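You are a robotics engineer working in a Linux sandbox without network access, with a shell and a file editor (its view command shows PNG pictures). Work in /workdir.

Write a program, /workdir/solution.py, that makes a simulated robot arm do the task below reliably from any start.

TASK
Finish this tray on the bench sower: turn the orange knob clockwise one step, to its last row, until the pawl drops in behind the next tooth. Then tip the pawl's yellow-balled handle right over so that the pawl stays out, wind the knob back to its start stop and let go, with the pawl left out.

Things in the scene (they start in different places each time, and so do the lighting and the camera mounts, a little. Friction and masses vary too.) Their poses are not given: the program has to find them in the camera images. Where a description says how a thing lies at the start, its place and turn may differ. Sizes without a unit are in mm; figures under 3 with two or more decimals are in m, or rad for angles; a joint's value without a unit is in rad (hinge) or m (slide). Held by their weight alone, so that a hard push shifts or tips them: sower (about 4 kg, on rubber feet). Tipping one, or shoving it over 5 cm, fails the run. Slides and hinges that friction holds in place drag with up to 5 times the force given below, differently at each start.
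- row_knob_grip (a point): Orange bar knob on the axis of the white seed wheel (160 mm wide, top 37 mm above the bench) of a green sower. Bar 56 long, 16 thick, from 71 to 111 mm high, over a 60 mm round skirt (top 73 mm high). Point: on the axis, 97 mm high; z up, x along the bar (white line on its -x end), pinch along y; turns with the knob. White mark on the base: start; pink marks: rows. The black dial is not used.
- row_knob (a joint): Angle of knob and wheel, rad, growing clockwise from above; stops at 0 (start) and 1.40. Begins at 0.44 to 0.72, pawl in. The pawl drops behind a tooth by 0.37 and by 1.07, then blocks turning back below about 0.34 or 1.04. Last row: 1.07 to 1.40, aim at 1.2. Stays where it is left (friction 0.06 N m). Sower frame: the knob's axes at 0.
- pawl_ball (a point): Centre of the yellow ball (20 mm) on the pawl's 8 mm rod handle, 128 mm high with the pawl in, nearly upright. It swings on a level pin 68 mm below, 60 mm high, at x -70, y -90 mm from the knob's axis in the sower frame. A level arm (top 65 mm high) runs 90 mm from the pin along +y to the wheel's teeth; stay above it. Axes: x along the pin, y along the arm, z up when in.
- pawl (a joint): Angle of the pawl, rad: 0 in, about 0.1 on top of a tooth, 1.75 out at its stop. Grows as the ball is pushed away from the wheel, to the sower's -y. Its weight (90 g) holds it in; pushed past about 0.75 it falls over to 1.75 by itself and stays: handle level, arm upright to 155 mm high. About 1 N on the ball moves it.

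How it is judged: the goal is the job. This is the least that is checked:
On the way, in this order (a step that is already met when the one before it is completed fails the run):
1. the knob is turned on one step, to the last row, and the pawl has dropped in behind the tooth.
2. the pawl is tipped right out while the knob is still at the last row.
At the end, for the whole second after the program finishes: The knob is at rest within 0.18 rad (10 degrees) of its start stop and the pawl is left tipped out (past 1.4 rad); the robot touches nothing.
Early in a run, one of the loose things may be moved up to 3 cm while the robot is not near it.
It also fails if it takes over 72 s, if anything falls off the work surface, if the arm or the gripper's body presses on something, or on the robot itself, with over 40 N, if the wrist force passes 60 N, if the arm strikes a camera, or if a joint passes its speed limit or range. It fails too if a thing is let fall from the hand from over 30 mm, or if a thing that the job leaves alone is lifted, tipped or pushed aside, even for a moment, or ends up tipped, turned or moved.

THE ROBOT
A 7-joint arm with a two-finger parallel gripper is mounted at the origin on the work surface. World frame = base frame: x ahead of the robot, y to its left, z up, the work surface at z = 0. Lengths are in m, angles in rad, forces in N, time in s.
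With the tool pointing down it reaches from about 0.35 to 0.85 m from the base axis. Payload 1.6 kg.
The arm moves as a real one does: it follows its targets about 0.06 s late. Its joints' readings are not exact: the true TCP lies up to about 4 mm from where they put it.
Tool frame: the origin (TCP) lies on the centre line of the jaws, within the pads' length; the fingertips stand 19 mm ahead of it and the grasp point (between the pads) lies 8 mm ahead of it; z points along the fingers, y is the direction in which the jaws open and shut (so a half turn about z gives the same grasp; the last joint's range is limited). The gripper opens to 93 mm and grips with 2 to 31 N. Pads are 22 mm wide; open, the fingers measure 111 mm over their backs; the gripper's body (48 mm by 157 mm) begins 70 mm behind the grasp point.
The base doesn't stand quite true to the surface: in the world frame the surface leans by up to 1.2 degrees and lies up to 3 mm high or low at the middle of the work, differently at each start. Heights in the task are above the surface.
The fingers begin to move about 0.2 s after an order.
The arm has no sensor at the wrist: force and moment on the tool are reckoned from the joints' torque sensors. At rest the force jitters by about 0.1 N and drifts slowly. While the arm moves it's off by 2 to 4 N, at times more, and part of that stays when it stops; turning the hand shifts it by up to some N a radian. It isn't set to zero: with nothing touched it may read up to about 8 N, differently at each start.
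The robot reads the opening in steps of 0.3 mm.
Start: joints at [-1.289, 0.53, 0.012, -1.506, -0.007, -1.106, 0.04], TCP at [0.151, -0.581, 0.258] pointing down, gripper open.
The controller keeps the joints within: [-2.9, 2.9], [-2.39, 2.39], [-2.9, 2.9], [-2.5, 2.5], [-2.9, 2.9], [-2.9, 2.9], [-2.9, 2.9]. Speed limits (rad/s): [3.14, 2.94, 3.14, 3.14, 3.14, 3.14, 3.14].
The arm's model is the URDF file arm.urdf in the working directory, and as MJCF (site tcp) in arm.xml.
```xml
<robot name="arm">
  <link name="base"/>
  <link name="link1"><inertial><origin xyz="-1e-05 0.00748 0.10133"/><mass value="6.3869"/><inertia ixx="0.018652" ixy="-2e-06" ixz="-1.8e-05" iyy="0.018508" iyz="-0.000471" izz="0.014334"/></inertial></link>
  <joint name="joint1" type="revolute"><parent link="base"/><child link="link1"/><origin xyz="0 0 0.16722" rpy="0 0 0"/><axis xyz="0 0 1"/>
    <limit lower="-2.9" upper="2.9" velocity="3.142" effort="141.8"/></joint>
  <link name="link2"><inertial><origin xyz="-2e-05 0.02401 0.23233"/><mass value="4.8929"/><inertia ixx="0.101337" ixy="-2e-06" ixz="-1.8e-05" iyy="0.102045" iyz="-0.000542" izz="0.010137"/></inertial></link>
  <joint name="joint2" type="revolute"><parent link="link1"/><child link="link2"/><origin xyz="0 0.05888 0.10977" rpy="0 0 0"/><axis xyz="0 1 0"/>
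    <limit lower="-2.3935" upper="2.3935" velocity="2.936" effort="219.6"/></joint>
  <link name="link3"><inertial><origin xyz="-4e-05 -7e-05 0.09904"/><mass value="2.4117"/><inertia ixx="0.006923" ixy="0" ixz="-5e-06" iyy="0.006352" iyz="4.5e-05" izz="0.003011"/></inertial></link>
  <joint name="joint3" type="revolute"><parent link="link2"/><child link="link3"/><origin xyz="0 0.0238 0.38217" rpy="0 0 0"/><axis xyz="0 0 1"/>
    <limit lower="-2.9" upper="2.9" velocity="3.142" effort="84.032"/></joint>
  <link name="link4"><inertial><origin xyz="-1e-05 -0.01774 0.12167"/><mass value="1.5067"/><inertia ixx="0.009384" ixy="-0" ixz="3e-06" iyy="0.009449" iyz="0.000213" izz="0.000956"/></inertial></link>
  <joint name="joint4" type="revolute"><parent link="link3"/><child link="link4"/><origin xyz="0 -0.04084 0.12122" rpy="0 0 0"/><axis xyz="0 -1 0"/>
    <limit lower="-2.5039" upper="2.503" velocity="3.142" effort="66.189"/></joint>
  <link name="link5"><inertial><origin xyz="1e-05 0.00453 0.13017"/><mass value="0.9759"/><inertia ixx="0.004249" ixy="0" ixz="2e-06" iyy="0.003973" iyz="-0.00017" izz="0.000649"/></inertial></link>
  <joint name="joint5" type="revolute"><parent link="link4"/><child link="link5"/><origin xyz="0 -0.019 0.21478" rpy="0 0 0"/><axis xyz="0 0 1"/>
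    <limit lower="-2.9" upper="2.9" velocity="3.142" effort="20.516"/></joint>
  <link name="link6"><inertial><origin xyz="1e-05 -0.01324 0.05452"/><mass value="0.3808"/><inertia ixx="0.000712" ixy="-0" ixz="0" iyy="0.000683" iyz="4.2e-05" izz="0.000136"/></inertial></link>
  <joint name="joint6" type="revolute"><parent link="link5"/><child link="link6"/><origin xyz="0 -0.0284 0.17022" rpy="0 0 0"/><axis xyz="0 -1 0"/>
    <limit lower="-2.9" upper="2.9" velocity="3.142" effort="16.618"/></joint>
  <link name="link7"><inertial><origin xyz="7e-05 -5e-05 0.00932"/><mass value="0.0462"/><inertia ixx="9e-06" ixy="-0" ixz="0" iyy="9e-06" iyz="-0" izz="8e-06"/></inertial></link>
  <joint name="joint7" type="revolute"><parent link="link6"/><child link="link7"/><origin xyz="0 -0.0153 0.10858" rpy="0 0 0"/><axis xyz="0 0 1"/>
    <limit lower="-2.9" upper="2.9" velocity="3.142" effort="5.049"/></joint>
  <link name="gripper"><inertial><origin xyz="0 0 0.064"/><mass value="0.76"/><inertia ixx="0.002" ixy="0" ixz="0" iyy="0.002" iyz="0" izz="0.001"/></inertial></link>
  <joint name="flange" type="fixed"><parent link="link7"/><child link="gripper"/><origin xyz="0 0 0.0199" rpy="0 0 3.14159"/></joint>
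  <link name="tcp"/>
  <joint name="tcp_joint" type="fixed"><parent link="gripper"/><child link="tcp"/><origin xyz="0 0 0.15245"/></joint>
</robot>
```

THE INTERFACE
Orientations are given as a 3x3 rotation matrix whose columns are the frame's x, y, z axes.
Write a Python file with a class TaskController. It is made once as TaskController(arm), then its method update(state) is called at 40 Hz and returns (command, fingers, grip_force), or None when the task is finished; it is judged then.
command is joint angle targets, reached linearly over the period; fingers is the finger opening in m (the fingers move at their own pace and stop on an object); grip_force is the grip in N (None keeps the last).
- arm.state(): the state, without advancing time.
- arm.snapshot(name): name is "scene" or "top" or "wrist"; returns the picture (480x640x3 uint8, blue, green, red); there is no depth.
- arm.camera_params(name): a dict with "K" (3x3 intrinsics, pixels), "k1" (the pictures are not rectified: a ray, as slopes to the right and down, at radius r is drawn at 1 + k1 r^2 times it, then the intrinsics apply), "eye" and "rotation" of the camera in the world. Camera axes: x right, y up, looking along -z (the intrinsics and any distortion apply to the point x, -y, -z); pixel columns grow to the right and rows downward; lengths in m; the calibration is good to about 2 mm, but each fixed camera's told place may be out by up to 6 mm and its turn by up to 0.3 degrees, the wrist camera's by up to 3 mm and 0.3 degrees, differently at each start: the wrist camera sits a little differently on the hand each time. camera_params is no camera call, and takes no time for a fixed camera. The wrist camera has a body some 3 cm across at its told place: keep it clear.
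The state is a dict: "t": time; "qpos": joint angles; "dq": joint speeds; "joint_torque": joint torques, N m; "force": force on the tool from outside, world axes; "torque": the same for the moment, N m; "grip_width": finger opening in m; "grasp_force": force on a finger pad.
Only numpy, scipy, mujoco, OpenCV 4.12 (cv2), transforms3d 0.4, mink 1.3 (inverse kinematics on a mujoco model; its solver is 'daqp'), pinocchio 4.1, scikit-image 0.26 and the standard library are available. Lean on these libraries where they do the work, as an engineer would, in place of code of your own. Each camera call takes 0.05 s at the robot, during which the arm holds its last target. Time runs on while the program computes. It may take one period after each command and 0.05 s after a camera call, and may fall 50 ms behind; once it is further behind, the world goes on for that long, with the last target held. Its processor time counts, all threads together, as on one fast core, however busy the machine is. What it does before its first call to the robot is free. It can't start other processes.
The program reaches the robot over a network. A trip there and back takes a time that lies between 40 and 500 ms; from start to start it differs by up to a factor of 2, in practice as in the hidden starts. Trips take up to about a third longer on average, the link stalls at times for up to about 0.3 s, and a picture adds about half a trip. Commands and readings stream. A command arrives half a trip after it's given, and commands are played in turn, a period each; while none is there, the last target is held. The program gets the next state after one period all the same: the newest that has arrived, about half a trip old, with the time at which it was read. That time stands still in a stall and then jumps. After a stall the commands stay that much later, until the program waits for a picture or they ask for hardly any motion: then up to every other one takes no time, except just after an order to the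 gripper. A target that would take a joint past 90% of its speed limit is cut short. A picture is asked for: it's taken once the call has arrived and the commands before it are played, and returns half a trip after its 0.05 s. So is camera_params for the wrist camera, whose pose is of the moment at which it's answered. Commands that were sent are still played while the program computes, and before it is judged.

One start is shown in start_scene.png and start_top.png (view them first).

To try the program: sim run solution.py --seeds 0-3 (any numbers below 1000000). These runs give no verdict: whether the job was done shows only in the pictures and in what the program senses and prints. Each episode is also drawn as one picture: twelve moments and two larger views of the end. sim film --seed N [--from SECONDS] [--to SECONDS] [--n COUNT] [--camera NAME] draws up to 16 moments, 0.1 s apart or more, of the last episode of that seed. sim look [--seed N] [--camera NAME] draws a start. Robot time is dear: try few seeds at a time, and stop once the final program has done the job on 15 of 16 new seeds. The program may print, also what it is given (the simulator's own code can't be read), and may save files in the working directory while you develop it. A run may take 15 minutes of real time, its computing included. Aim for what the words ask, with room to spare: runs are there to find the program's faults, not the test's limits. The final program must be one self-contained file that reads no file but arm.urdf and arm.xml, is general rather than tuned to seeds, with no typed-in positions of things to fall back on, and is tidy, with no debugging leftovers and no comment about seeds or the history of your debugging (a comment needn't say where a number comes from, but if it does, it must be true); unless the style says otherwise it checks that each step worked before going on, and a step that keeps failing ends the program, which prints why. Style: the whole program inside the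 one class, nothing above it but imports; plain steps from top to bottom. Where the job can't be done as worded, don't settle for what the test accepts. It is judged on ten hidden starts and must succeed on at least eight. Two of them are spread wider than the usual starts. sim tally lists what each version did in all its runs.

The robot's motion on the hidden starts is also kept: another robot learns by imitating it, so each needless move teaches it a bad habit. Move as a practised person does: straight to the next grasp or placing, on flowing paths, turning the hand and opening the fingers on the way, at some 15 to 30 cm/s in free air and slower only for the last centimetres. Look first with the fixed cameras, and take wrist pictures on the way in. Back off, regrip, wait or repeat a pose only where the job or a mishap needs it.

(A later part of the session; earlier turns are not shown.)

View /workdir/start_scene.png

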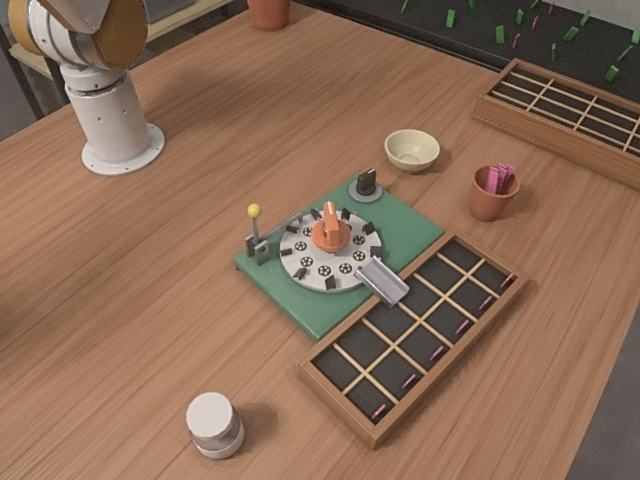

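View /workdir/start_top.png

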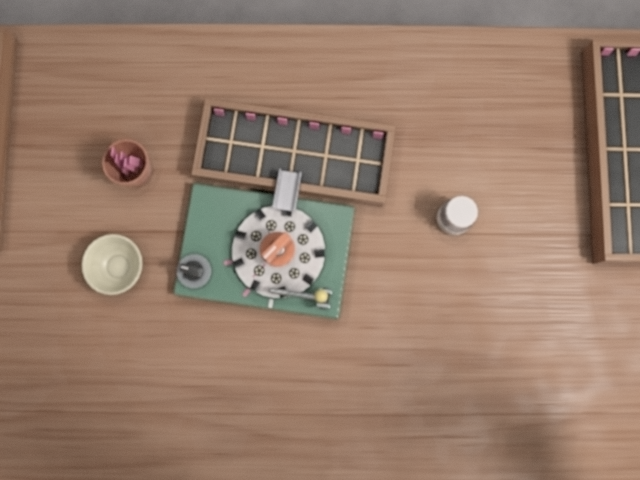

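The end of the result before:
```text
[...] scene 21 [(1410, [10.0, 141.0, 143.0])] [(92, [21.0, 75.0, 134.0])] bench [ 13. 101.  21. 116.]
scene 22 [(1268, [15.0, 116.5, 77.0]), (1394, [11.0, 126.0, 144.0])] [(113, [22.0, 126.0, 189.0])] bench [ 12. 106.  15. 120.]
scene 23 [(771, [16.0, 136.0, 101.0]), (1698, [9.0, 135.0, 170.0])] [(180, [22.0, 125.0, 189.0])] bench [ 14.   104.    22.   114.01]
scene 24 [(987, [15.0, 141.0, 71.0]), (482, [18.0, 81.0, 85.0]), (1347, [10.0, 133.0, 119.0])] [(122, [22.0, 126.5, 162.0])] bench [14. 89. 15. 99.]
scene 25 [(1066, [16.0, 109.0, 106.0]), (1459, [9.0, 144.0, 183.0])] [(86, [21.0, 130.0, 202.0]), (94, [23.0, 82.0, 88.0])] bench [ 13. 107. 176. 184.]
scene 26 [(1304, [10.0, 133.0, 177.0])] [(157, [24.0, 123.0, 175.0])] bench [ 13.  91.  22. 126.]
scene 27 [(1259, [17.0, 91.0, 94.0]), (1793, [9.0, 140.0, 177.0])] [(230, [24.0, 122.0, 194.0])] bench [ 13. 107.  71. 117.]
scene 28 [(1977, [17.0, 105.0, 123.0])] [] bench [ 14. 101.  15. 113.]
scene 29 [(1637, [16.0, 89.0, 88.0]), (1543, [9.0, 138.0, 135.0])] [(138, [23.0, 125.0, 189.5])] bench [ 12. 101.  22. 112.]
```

```bash
cd /workdir; cat > dev/probe2.py <<'E'
import numpy as np, pickle, time, cv2, mujoco, mink
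class TaskController:
    DT=0.025
    def __init__(self, arm):
        self.arm=arm
        self.model=mujoco.MjModel.from_xml_path('arm.xml')
        self.ik=mink.Configuration(self.model)
        self.task=mink.FrameTask('tcp','site',1.0,0.3)
        self.posture=mink.PostureTask(self.model,[0,0,3e-3,0,0,0,0])
        self.posture.set_target(np.zeros(7))
        self.steps=self.job()
    def update(self,state):
        self.state=state
        return next(self.steps,None)
    def ray(self,cam,px,z):
        u=cv2.undistortPoints(np.float64(px).reshape(-1,1,2),cam['K'],np.array([cam['k1'],0,0,0])).reshape(-1,2)
        d=np.c_[u[:,0],-u[:,1],-np.ones(len(u))]@cam['rotation'].T
        return cam['eye']+d*((z-cam['eye'][2])/d[:,2:])
    def cmd(self,p):
        c,s=np.cos(p[3]),np.sin(p[3])
        R=np.array([[c,s,0],[s,-c,0],[0,0,-1.]])
        self.task.set_target(mink.SE3.from_rotation_and_translation(mink.SO3.from_matrix(R),p[:3]))
        for _ in range(2):
            self.ik.integrate_inplace(mink.solve_ik(self.ik,[self.task,self.posture],1.0,'daqp',1e-6),1.0)
        self.pose=p
        return self.ik.q.copy(),self.fingers,30.
    def move(self,*legs):
        pts=[self.pose]+[np.array(p) for p,v in legs]
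        t=np.cumsum([0]+[max(np.linalg.norm((b-a)[:3])/v,abs(b[3]-a[3])/1.0,1e-3) for a,b,(_,v) in zip(pts,pts[1:],legs)])
        w=np.hanning(19);w/=w.sum()
        ts=np.arange(-18,t[-1]/self.DT+18)*self.DT
        P=np.array([np.convolve(np.interp(ts,t,c),w,'valid') for c in np.array(pts).T]).T
        for p in P: yield self.cmd(p)
    def job(self):
        arm=self.arm;D={'st0':self.state}
        self.ik.update(self.state['qpos']);T=self.ik.get_transform_frame_to_world('tcp','site').as_matrix()
        self.pose=np.r_[T[:3,3],np.arctan2(T[1,0],T[0,0])];self.fingers=0.093
        D['w0']=(arm.snapshot('wrist'),arm.camera_params('wrist'))
        im=arm.snapshot('top');cam=arm.camera_params('top');D['top']=(im,cam)
        h=cv2.cvtColor(cv2.GaussianBlur(im,(0,0),1),cv2.COLOR_BGR2HSV)
        def blobs(m,a,b,z):
            n,l,s,c=cv2.connectedComponentsWithStats(m);return self.ray(cam,c[(s[:,4]>a)&(s[:,4]<b)],z)
        K=blobs(cv2.inRange(h,(2,65,60),(18,255,255)),500,1500,.085);B=blobs(cv2.inRange(h,(19,65,80),(36,255,255)),40,250,.128)
        k,b=min(((k,b) for k in K for b in B),key=lambda kb:abs(np.linalg.norm((kb[0]-kb[1])[:2])-.114))
        psi=np.arctan2(*(k-b)[1::-1])-np.arctan2(90,70);print(k,b,psi);D['coarse']=(k,b,psi)
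        c,s=np.cos(psi),np.sin(psi)
        def S(x,y,z,th): return np.array([k[0]+c*x-s*y,k[1]+s*x+c*y,z,psi-th])
        D['views']=[]
        for p,f in ((S(-.03,-.04,.22,.58),.06),(S(0,0,.17,.58),.06),(S(0,0,.17,1.2),.093)):
            self.fingers=f
            yield from self.move((p,.28))
            im=arm.snapshot('wrist');st=arm.state();cp=arm.camera_params('wrist')
            D['views'].append((im,cp,st,arm.state(),self.ik.q.copy(),arm.snapshot('scene'),arm.camera_params('scene')))
            print(st['t'],st['qpos']-self.ik.q,arm.state()['qpos']-self.ik.q,self.ik.q)
        pickle.dump(D,open(f'/workdir/data/h_{time.time():.2f}.pkl','wb'))
E
sim run dev/probe2.py --seeds 0-2; python3 -c "
import pickle,glob,cv2,numpy as np
cv2.imwrite('m.png',np.vstack([np.hstack([v[0] for v in pickle.load(open(f,'rb'))['views']]) for f in sorted(glob.glob('data/h_*'))]))"
```

View /workdir/m.png

```text
seed 0: ran (7.49 s)
  peaks (forces smoothed over 0.04 s; joint_speed as a share of its limit): {'wrist_N': 1.17, 'joint_speed': 0.32}
  printed:
    [ 0.50693478 -0.00580857  0.085     ] [ 0.42314339 -0.07731675  0.128     ] -0.2032843537886897
    3.2583 [ 0.00079034 -0.00035167  0.00048851 -0.00102984  0.00010478  0.00018931
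     -0.00011101] [-8.72448189e-04 -9.23513035e-04  1.94731473e-04 -7.30186789e-04
      1.01535262e-04  6.46102806e-05 -2.21404480e-05] [-3.84347066e-02  3.56970055e-01  5.80033301e-07 -1.91278219e+00
     -2.64801597e-07 -8.71840405e-01  7.44853015e-01]
    4.4167 [ 3.21352412e-04 -5.60730959e-04 -4.83100001e-04  8.62441205e-05
      9.07319617e-05 -2.11291877e-04  5.17750255e-05] [ 3.19895682e-04 -4.07517343e-03 -4.71232827e-04  7.68712626e-05
      9.54755631e-05 -7.67069990e-05  5.40789159e-05] [ 2.97004437e-02  4.83204016e-01  4.29321024e-08 -1.87145322e+00
     -2.81428984e-08 -7.86935419e-01  8.12987509e-01]
    5.9083 [ 9.33377221e-05 -1.33909979e-03 -1.00763346e-04  7.89573048e-05
      9.52759845e-05 -2.06119898e-05 -1.43216726e-05] [-6.75640029e-05 -1.83829208e-04  1.89796839e-05  7.97528437e-05
      9.44419566e-05 -2.00871517e-05  7.58860663e-05] [ 2.97011899e-02  4.83204204e-01 -9.84869261e-07 -1.87145297e+00
      6.46221698e-07 -7.86935475e-01  1.43298687e+00]
seed 1: ran (8.1 s)
  peaks (forces smoothed over 0.04 s; joint_speed as a share of its limit): {'wrist_N': 1.19, 'joint_speed': 0.32}
  printed:
    [0.59389771 0.19254477 0.085     ] [0.61239198 0.08439901 0.128     ] 0.8304171411763797
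    4.0083 [ 1.20498059e-03 -1.67341326e-05  4.60390257e-04 -1.05601251e-03
      2.54987181e-04  3.13473690e-04  3.26879977e-05] [-1.05240953e-04 -2.59780291e-03  4.08142790e-04 -1.05461334e-03
      2.48518272e-04  1.18746355e-04 -3.07137270e-06] [ 2.67079351e-01  6.02486886e-01  7.02284324e-08 -1.48686948e+00
     -4.58451481e-08 -1.05223629e+00  1.66649437e-02]
    5.1083 [ 1.19661972e-03  5.64084476e-04  1.45129113e-04 -4.95441684e-04
     -1.24907281e-04 -8.52792814e-05  3.03672019e-05] [-5.39137056e-05 -1.48876696e-03  1.46835279e-04 -5.02258978e-04
     -1.22387479e-04 -3.70602522e-05  4.44575723e-05] [ 3.46930961e-01  6.63283493e-01  1.10738890e-09 -1.52438908e+00
     -7.70445692e-10 -9.53920079e-01  9.65164750e-02]
    6.55 [-1.34534197e-04 -1.36361191e-04 -6.86150405e-05 -3.70344253e-05
     -1.23239670e-04  3.77454103e-05 -4.05793929e-05] [-1.31062647e-04 -9.89394496e-05 -6.98862249e-05 -3.74439629e-05
     -1.23791255e-04  3.56765641e-05  7.81903880e-05] [ 3.46931551e-01  6.63283670e-01 -9.55103759e-07 -1.52438884e+00
      7.21008131e-07 -9.53920142e-01  7.16515893e-01]
seed 2: ran (7.77 s)
  peaks (forces smoothed over 0.04 s; joint_speed as a share of its limit): {'wrist_N': 1.19, 'joint_speed': 0.32}
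  printed:
    [0.58187738 0.03761052 0.085     ] [ 0.51900529 -0.05068316  0.128     ] 0.04225626130574556
    3.525 [ 5.20332979e-04 -5.24316675e-04  5.73245148e-04 -9.46167846e-04
      9.25074014e-05  1.83036994e-04 -8.43994273e-05] [-5.83287891e-04 -1.68720866e-03  1.78448327e-04 -9.45117774e-04
      9.46948791e-05  6.12901523e-05 -2.86052787e-05] [ 3.11479105e-02  4.90828571e-01  4.32201383e-07 -1.68828005e+00
     -2.48279985e-07 -9.62484035e-01  5.68894826e-01]
    4.6833 [ 8.63074384e-04 -7.99082510e-04 -1.24627451e-04 -4.69217914e-05
      8.74588635e-05 -1.48758948e-04  6.86055912e-05] [ 1.03672608e-04 -2.59880624e-03 -1.22221385e-04  1.04260514e-05
      8.92190479e-05 -7.01833812e-05  7.46913175e-05] [ 1.00329149e-01  5.97931003e-01  3.39463332e-08 -1.65295743e+00
     -2.45539011e-08 -8.90704221e-01  6.38075585e-01]
    6.1833 [-1.52094196e-05 -1.25462631e-04 -1.20415120e-04  1.06245626e-05
      8.65142321e-05  1.18806188e-06 -2.78979354e-05] [-1.57881732e-05 -1.82099340e-05 -1.21001569e-04  1.15600512e-05
      8.76425682e-05  1.11742609e-06  6.86320710e-05] [ 1.00329822e-01  5.97931191e-01 -9.88093376e-07 -1.65295718e+00
      7.15470795e-07 -8.90704284e-01  1.25807495e+00]
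seed 0 drawn, picture: /workdir/pics/film_5_0.png
seed 1 drawn, picture: /workdir/pics/film_5_1.png
seed 2 drawn, picture: /workdir/pics/film_5_2.png
3 run
```

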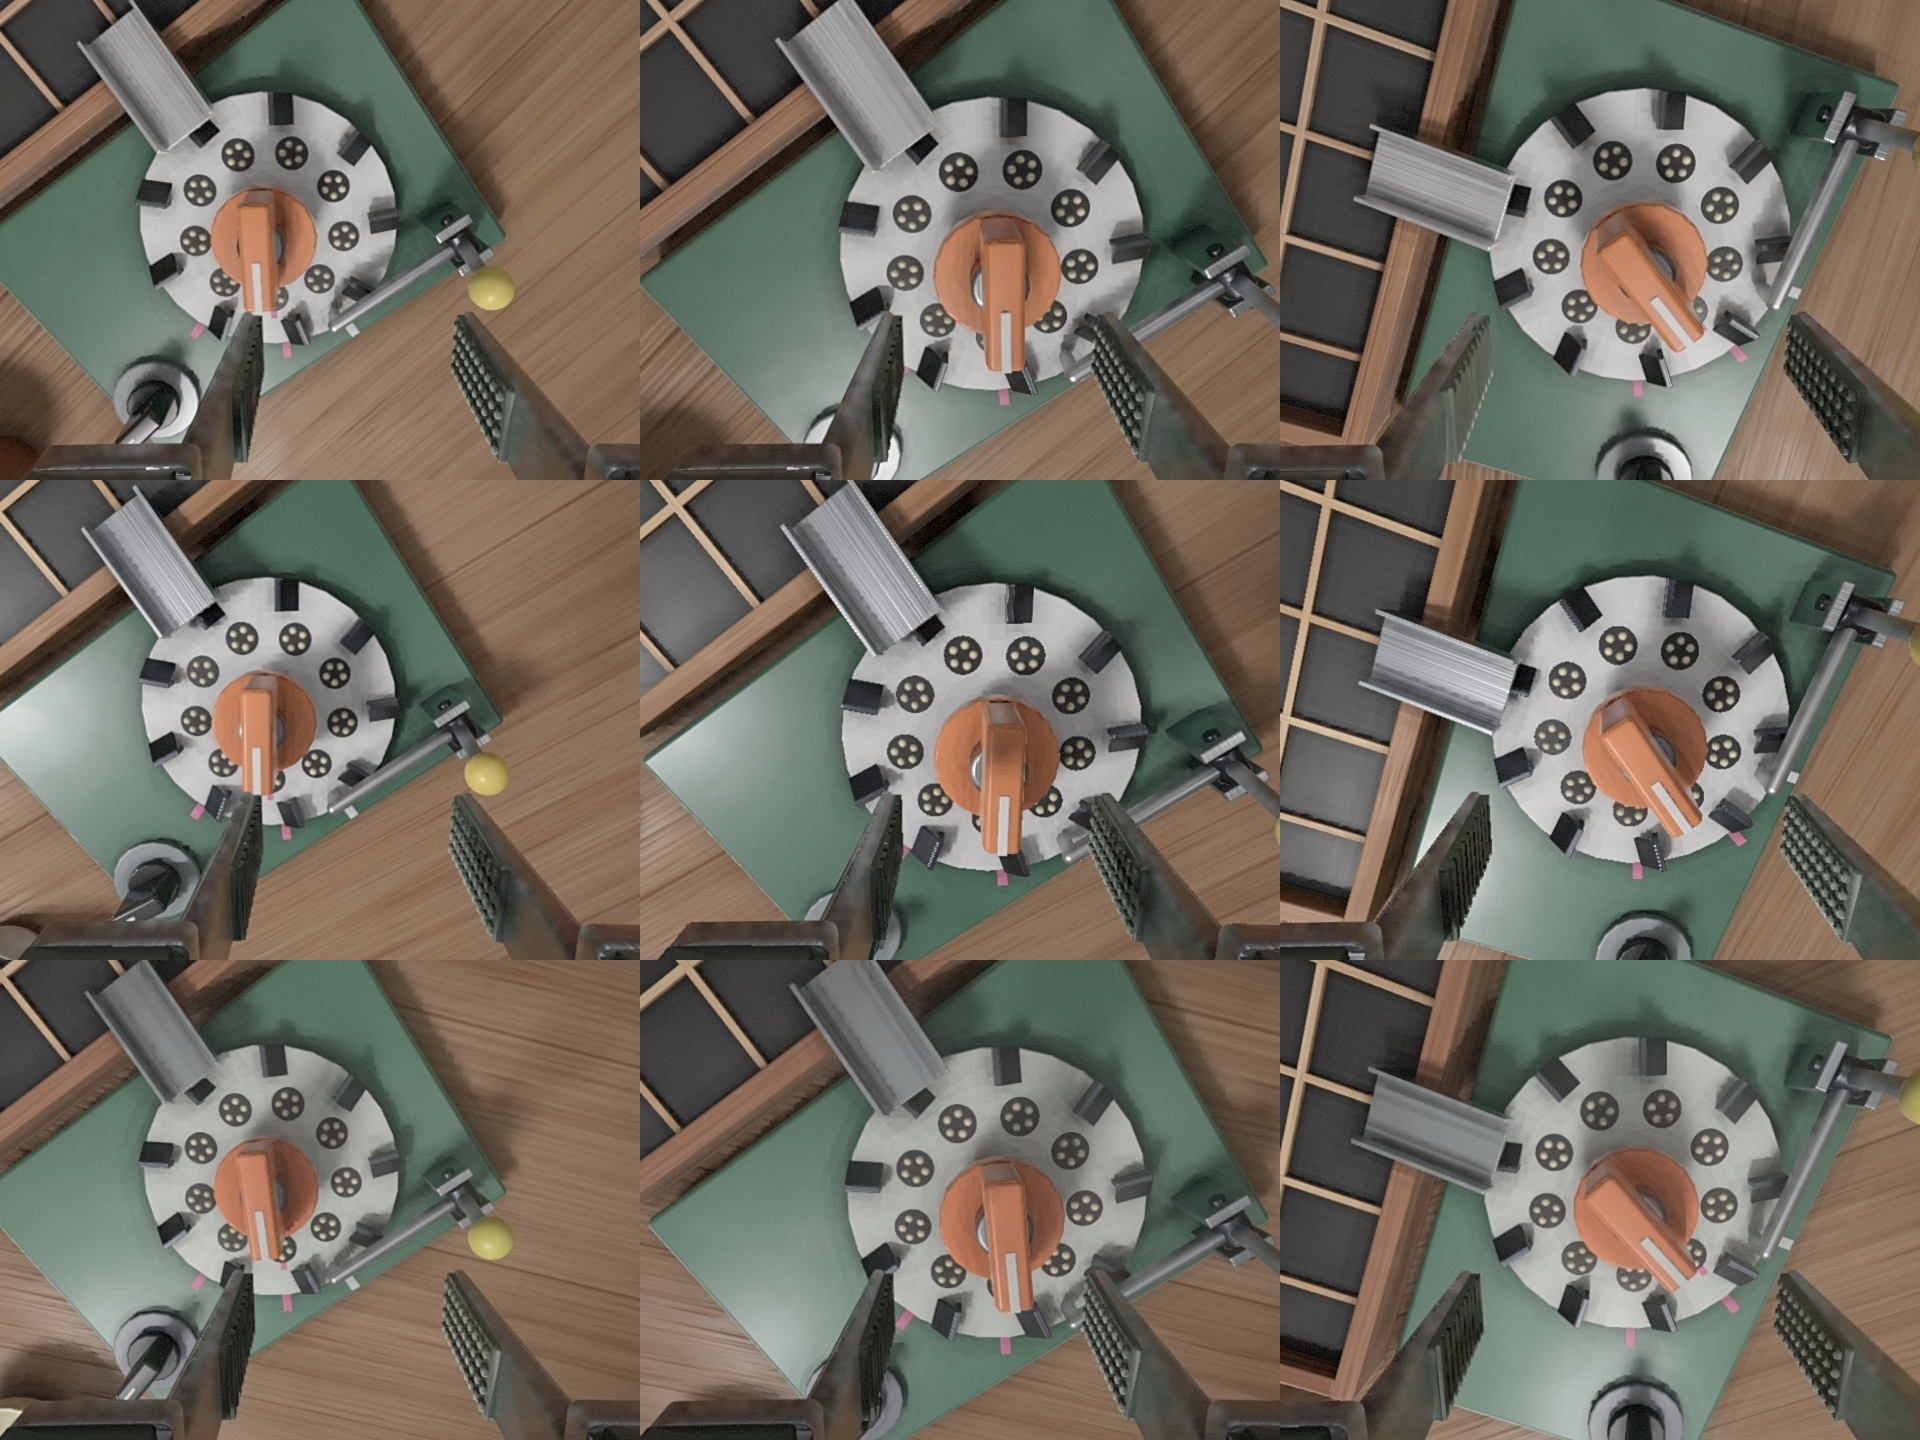

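```bash
cd /workdir; for s in $(seq 0 47); do f=$(sim look --seed $s --camera wrist | awk '{print $2}'); mv $f looks/wrist_$s.png; done; python3 -c "
import cv2,numpy as np
im=[cv2.imread(f'looks/wrist_{i}.png') for i in range(48)]
t=[cv2.resize(np.hstack([i[290:400,160:240],i[290:400,480:560]]),None,fx=1.5,fy=1.5) for i in im]
a=np.vstack([np.hstack(t[k:k+8]) for k in range(0,48,8)])
z=np.hstack([cv2.resize(np.hstack([i[290:400,160:240],i[290:400,480:560]]),None,fx=6,fy=6,interpolation=cv2.INTER_CUBIC) for i in im[:2]])
cv2.imwrite('m.png',np.vstack([a,z]))"
```

View /workdir/m.png

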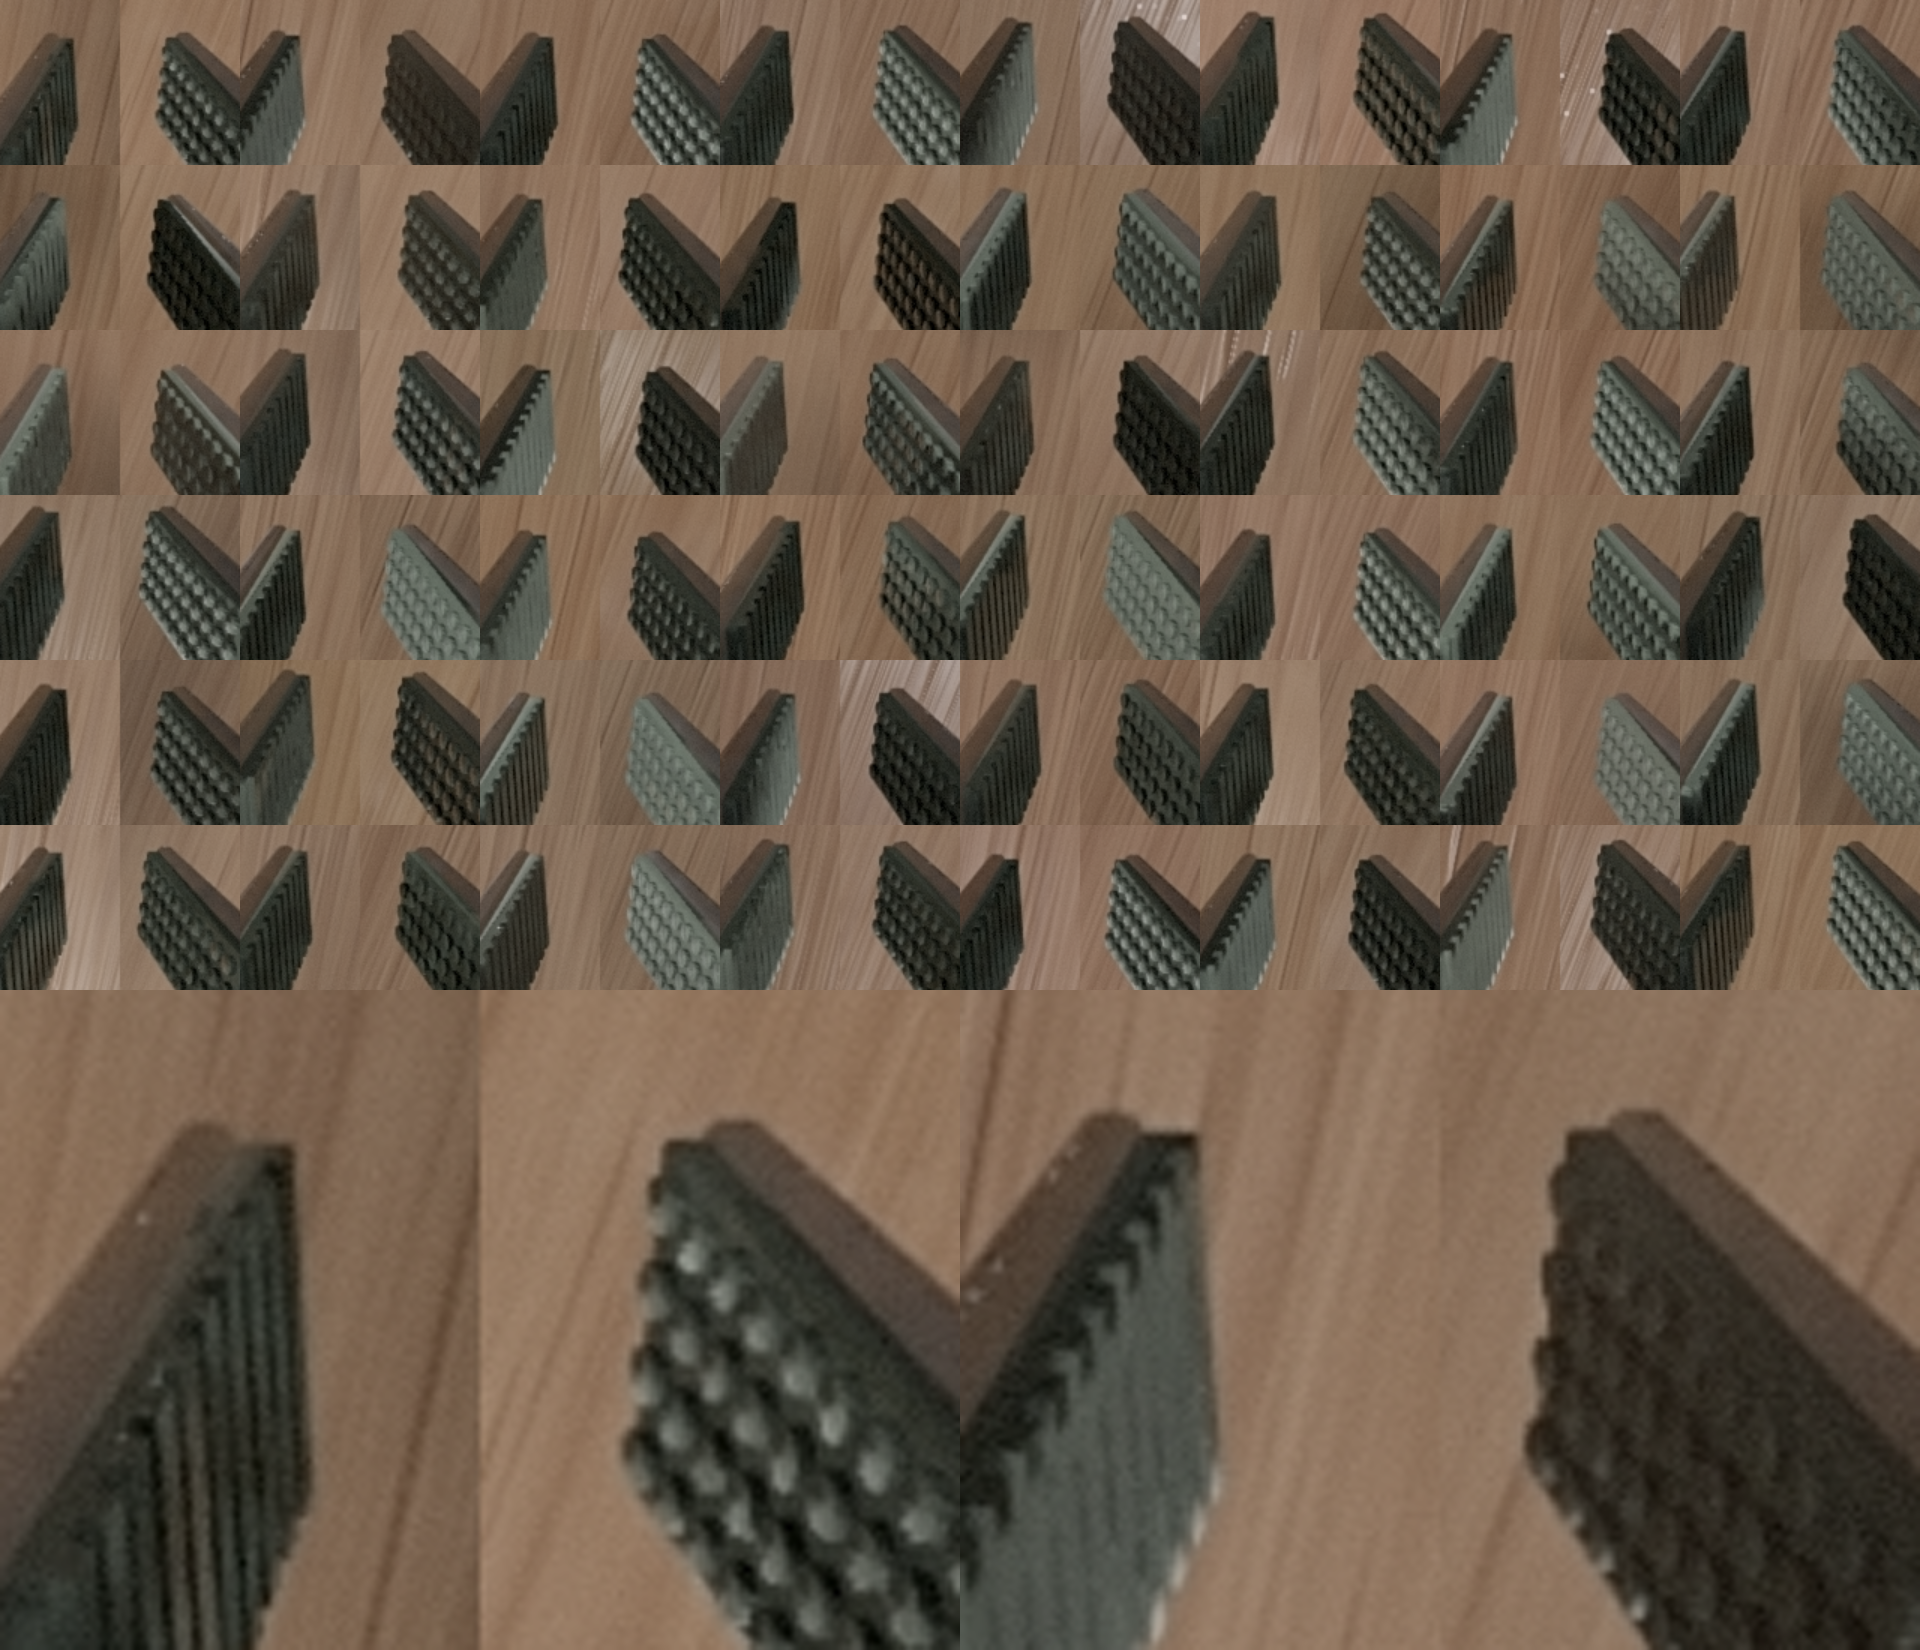

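```bash
cd /workdir; cat > dev/fing.py <<'E'
import cv2,numpy as np,pickle,glob,mujoco,time
from scipy.optimize import least_squares
from scipy.ndimage import map_coordinates
np.set_printoptions(precision=2,suppress=True,linewidth=150)
m=mujoco.MjModel.from_xml_path('arm.xml');d=mujoco.MjData(m)
def fk(q):
    d.qpos[:]=q;mujoco.mj_kinematics(m,d);return d.site_xpos[0].copy(),d.site_xmat[0].reshape(3,3).copy()
D=pickle.load(open(sorted(glob.glob('data/p*'))[0],'rb'));p,R=fk(D['st']['qpos']);c=D['wrist'][1]
mount=dict(c,eye=R.T@(c['eye']-p),rotation=R.T@c['rotation'])
def project(cam,P):
    v=(np.atleast_2d(P)-cam['eye'])@cam['rotation'];u=v[:,:2]/-v[:,2:]*[1,-1]
    u*=1+cam['k1']*(u**2).sum(1,keepdims=True);return u*np.diag(cam['K'])[:2]+cam['K'][:2,2]
def calib(im,W=.0095,Z=.017,Y=0.0466):
    f=cv2.GaussianBlur(im.astype(np.float32),(0,0),.8);wood=f[...,2]-f[...,1]
    seen=[];mid=[];sc=[]
    for side in (-1,1):
        out=np.array([[W,side*(Y+.003),Z],[W,side*Y,Z],[-W,side*Y,Z],[-W,side*Y,Z-.02]])
        px=project(mount,out)
        g=np.mgrid[-18:18.1:.5,-18:18.1:.5].reshape(2,-1).T
        gx,gy=cv2.Sobel(wood,-1,1,0)/8,cv2.Sobel(wood,-1,0,1)/8
        score=0
        for a,b in zip(px,px[1:]):
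            n=(b-a)[::-1]*[-side,side]/np.linalg.norm(b-a)
            P=np.linspace(a,b,14)[1:-1][None]+g[:,None]
            score=score+cv2.remap(gx*np.float32(n[0])+gy*np.float32(n[1]),P.astype(np.float32),None,cv2.INTER_LINEAR).mean(1)
        mid.append(out[1:3].mean(0));seen.append(project(mount,mid[-1])[0]+g[score.argmax()]);sc.append(score.max())
    r=least_squares(lambda e:(project(mount,np.array(mid)-e*1e-3)-seen).ravel(),np.zeros(3))
    return r.x,np.abs(r.fun).max(),sc
if __name__=='__main__':
  ims=[cv2.imread(f'looks/wrist_{i}.png') for i in range(48)]
  for W in (.009,.0095,.01,.011):
    o=[calib(i,W) for i in ims];E=np.array([x[0] for x in o])
    print(W,E.mean(0),E.std(0),E.min(0),E.max(0),max(x[1] for x in o),np.mean([x[2] for x in o]),np.min([x[2] for x in o]))
E
python3 dev/fing.py
cat > dev/cells.py <<'E'
import sys;sys.path.insert(0,'dev')
from fing import *
def ray(cam,px,z):
    u=cv2.undistortPoints(np.float64(px).reshape(-1,1,2),cam['K'],np.array([cam['k1'],0,0,0])).reshape(-1,2)
    dd=np.c_[u[:,0],-u[:,1],-np.ones(len(u))]@cam['rotation'].T
    return cam['eye']+dd*((z-cam['eye'][2])/dd[:,2:])
T=[]
for f in sorted(glob.glob('data/h_*')):
    D=pickle.load(open(f,'rb'));k,b,psi=D['coarse']
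    im,cp,st=D['views'][0][:3];p,R=fk(st['qpos']);cam=dict(mount,eye=p+R@mount['eye'],rotation=R@mount['rotation'])
    print((cam['eye']-cp['eye'])*1e3,calib(D['w0'][0]))
    v,u=np.mgrid[-160:160,-160:160]*.0008;c,s=np.cos(psi),np.sin(psi)
    x,y=-v,-u
    P=np.c_[(k[0]+c*x-s*y).ravel(),(k[1]+s*x+c*y).ravel(),np.full(x.size,.037)]
    T.append(cv2.resize(cv2.remap(im,project(cam,P).reshape(320,320,2).astype(np.float32),None,cv2.INTER_LINEAR),None,fx=2,fy=2))
cv2.imwrite('m.png',np.hstack(T))
E
python3 dev/cells.py
```

View /workdir/m.png

```text
0.009 [ 0.17 -0.86 -0.16] [1.41 1.16 1.27] [-2.62 -3.41 -2.71] [2.42 1.82 2.09] 0.9930574288779326 12.0449705 7.9421597
0.0095 [ 0.27 -0.88  0.35] [1.41 1.16 1.24] [-2.63 -3.36 -2.15] [2.68 1.75 2.42] 1.0369500885614116 13.178284 8.268894
0.01 [ 0.32 -0.86  0.9 ] [1.4  1.16 1.22] [-2.56 -3.41 -1.55] [2.65 1.79 2.98] 1.2601909289610944 13.323405 7.6083364
0.011 [ 0.48 -0.74  1.72] [1.37 1.13 1.48] [-3.1  -3.26 -1.44] [3.27 1.82 4.1 ] 5.032525080311075 10.951991 5.5403433
[ 0.14  0.55 -0.23] (array([ 1.95, -1.94,  0.76]), np.float64(0.7954888215767255), [np.float32(12.155162), np.float32(14.899565)])
[ 0.13  0.51 -0.55] (array([ 2.51, -1.5 , -0.51]), np.float64(0.46848290906041257), [np.float32(14.595089), np.float32(14.864914)])
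[ 0.04  0.46 -1.16] (array([1.44, 0.94, 0.4 ]), np.float64(0.7442289750794657), [np.float32(14.391533), np.float32(9.777838)])
```

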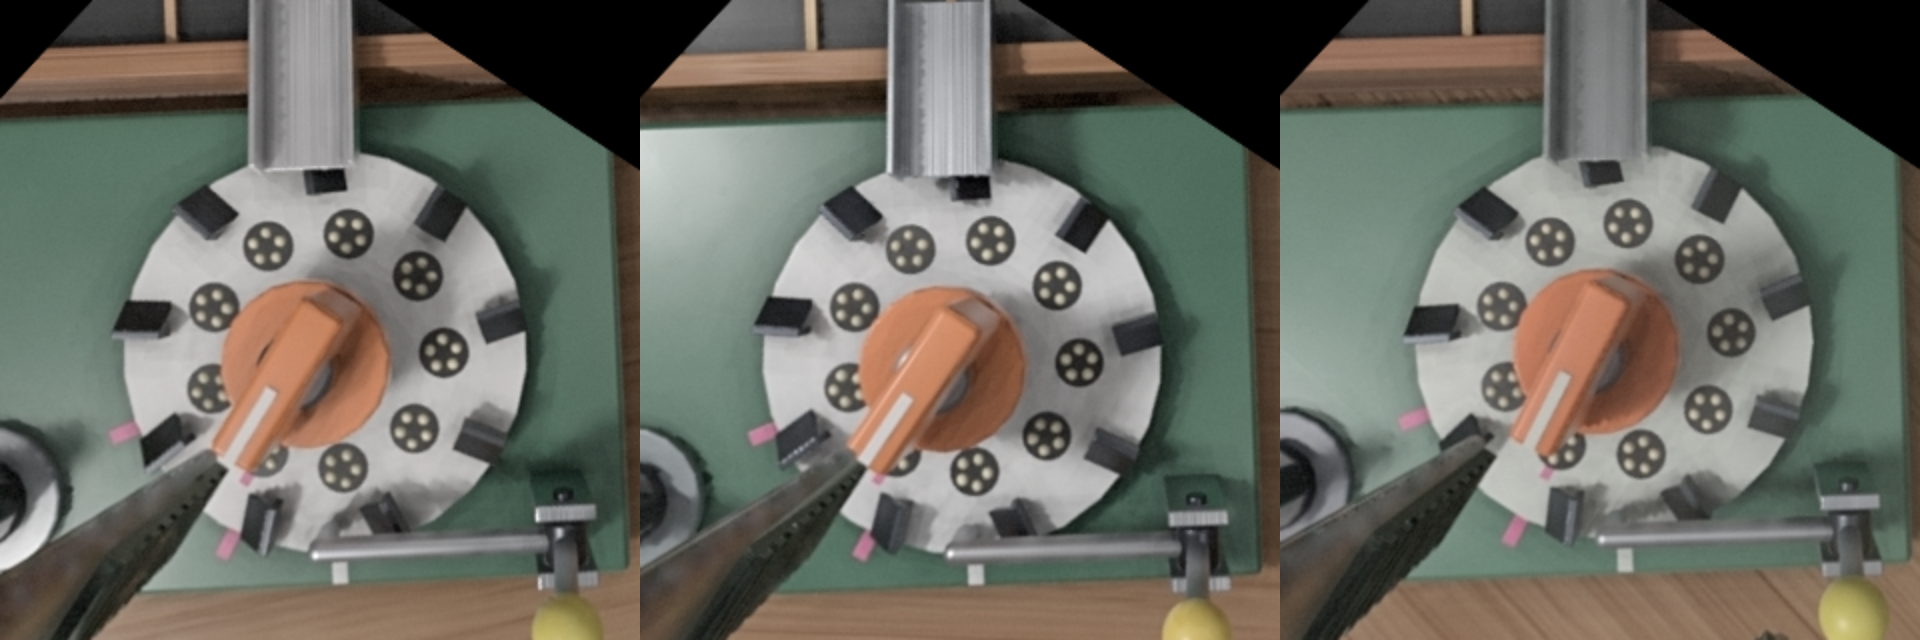

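```bash
cd /workdir; cat > dev/cal.py <<'E'
import sys;sys.path.insert(0,'dev')
from fing import *
np.set_printoptions(precision=4)
def ray(cam,px,z):
    u=cv2.undistortPoints(np.float64(px).reshape(-1,1,2),cam['K'],np.array([cam['k1'],0,0,0])).reshape(-1,2)
    dd=np.c_[u[:,0],-u[:,1],-np.ones(len(u))]@cam['rotation'].T
    return cam['eye']+dd*((z-cam['eye'][2])/dd[:,2:])
def circ(P):
    r=least_squares(lambda x:np.linalg.norm(P-x[:2],axis=1)-x[2],[*P.mean(0),.05],loss='soft_l1',f_scale=2e-4,x_scale=1e-3);return r.x,np.median(abs(r.fun))
def edge(img,cam,A,B,z):
    P=np.linspace(A,B,81).transpose(1,0,2);px=project(cam,np.c_[P.reshape(-1,2),np.full(P.size//2,z)])
    v=map_coordinates(img,px.T[::-1],order=1,cval=np.nan).reshape(len(A),81);g=-(v[:,4:]-v[:,:-4]);ok=~np.isnan(g).any(1)
    return P[np.arange(len(A)),np.nan_to_num(g).argmax(1)+2][ok]
for f in sorted(glob.glob('data/h_*')):
  D=pickle.load(open(f,'rb'));k,b,psi=D['coarse'];e=calib(D['w0'][0])[0]*1e-3
  for vi,V in enumerate(D['views']):
    im,cp,st=V[:3];p,R=fk(st['qpos']);cam=dict(mount,eye=p+R@(mount['eye']+e),rotation=R@mount['rotation'])
    g=cv2.GaussianBlur(im,(0,0),.8);h=cv2.cvtColor(g,cv2.COLOR_BGR2HSV)
    v=g.max(2);dark=(v<.68*cv2.morphologyEx(v,cv2.MORPH_CLOSE,np.ones((45,45)))).astype(np.uint8)
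    C=[]
    for c in cv2.findContours(dark,cv2.RETR_LIST,cv2.CHAIN_APPROX_NONE)[0]:
        if not 50<len(c)<200: continue
        P=ray(cam,c[:,0],.037)[:,:2];(x,y),r=cv2.minEnclosingCircle(np.float32(P*1e3));a=cv2.contourArea(np.float32(P*1e3))
        if 8.5<r<11.5 and a>.85*np.pi*r*r: C.append(P.mean(0))
    C=np.array(C);(cx,cy,r),res=circ(C);o=np.array([cx,cy])
    ang=np.angle(np.exp(9j*(np.arctan2(*(C-o).T[::-1])-np.pi-psi+.58)).sum())/9+psi-.58
    t=np.linspace(0,6.28,200);u=np.c_[np.cos(t),np.sin(t)]
    W,wr=circ(edge(g[...,2].astype(float),cam,o+.075*u,o+.085*u,.037))
    c,s=np.cos(psi),np.sin(psi);Rz=np.array([[c,-s],[s,c]])
    xs=np.linspace(-.03,.08,40);gr=g[...,1].astype(float)-g[...,2]
    E=edge(gr,cam,o+np.c_[xs,xs*0-.11]@Rz.T,o+np.c_[xs,xs*0-.14]@Rz.T,.02)
    l=cv2.fitLine(np.float32(E*1e3),cv2.DIST_HUBER,0,.01,.01).ravel();yaw=np.arctan(l[1]/l[0])
    c,s=np.cos(yaw),np.sin(yaw);Rz=np.array([[c,-s],[s,c]])
    dz=(cam['eye'][2]-.037)*(1-.08/W[2])
    n,lb,stt,ce=cv2.connectedComponentsWithStats(cv2.inRange(h,(19,65,80),(36,255,255)));j=1+stt[1:,4].argmax()
    o2=ray(cam,project(cam,[*o,.037]),.037+dz)[0,:2]
    ball=(ray(cam,ce[j],.128+dz)[0,:2]-o2)@Rz
    org=cv2.inRange(h,(2,65,60),(18,255,255));n,lb,stt,ce=cv2.connectedComponentsWithStats(255-org)
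    c,s=np.cos(ang),np.sin(ang);L=(ray(cam,ce,.111+dz)[:,:2]-o2)@np.array([[c,-s],[s,c]]);j=np.linalg.norm(L-[-.016,0],axis=1).argmin()
    print(len(C),o2,'r %.2f'%(r*80/W[2]),'res %.2f %.2f'%(res*1e3,wr*1e3),'dz %.1f'%(dz*1e3),'yaw %.3f d %.3f th %.3f'%(yaw,yaw-psi,yaw-ang),'ball',ball if vi==0 else '','line',L[j],stt[j,4])
E
python3 dev/cal.py
```

```text
7 [ 0.498  -0.0055] r 47.21 res 0.02 0.30 dz 1.1 yaw -0.160 d 0.044 th 0.589 ball [-0.0697 -0.0854] line [ 0.0079 -0.012 ] 196
6 [ 0.4997 -0.0056] r 47.27 res 0.05 0.37 dz 3.4 yaw -0.159 d 0.045 th 0.587 ball  line [0.0091 0.0096] 341
7 [ 0.4985 -0.0058] r 47.31 res 0.08 0.24 dz 0.5 yaw -0.204 d -0.000 th 0.545 ball  line [ 0.0091 -0.0119] 324
6 [0.5711 0.0367] r 47.14 res 0.03 0.32 dz -1.2 yaw 0.082 d 0.039 th 0.630 ball [-0.0701 -0.0846] line [0.0076 0.0076] 26
6 [0.5725 0.0371] r 47.21 res 0.02 0.26 dz 1.2 yaw 0.080 d 0.038 th 0.627 ball  line [0.0097 0.0102] 367
6 [0.5713 0.0374] r 47.26 res 0.06 0.29 dz -1.5 yaw 0.069 d 0.027 th 0.619 ball  line [ 0.0094 -0.0116] 363
7 [0.5938 0.1829] r 47.15 res 0.05 0.36 dz -2.5 yaw 0.865 d 0.034 th 0.500 ball [-0.0691 -0.0852] line [ 0.0073 -0.0121] 211
6 [0.5952 0.1826] r 47.13 res 0.04 0.36 dz -2.4 yaw 0.866 d 0.035 th 0.499 ball  line [ 0.0092 -0.009 ] 14
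Traceback (most recent call last):
  File "/workdir/dev/cal.py", line 32, in <module>
    l=cv2.fitLine(np.float32(E*1e3),cv2.DIST_HUBER,0,.01,.01).ravel();yaw=np.arctan(l[1]/l[0])
      ~~~~~~~~~~~^^^^^^^^^^^^^^^^^^^^^^^^^^^^^^^^^^^^^^^^^^^^
cv2.error: OpenCV(4.12.0) /io/opencv/modules/imgproc/src/linefit.cpp:50: error: (-215:Assertion failed) count > 0 in function 'fitLine2D_wods'
```

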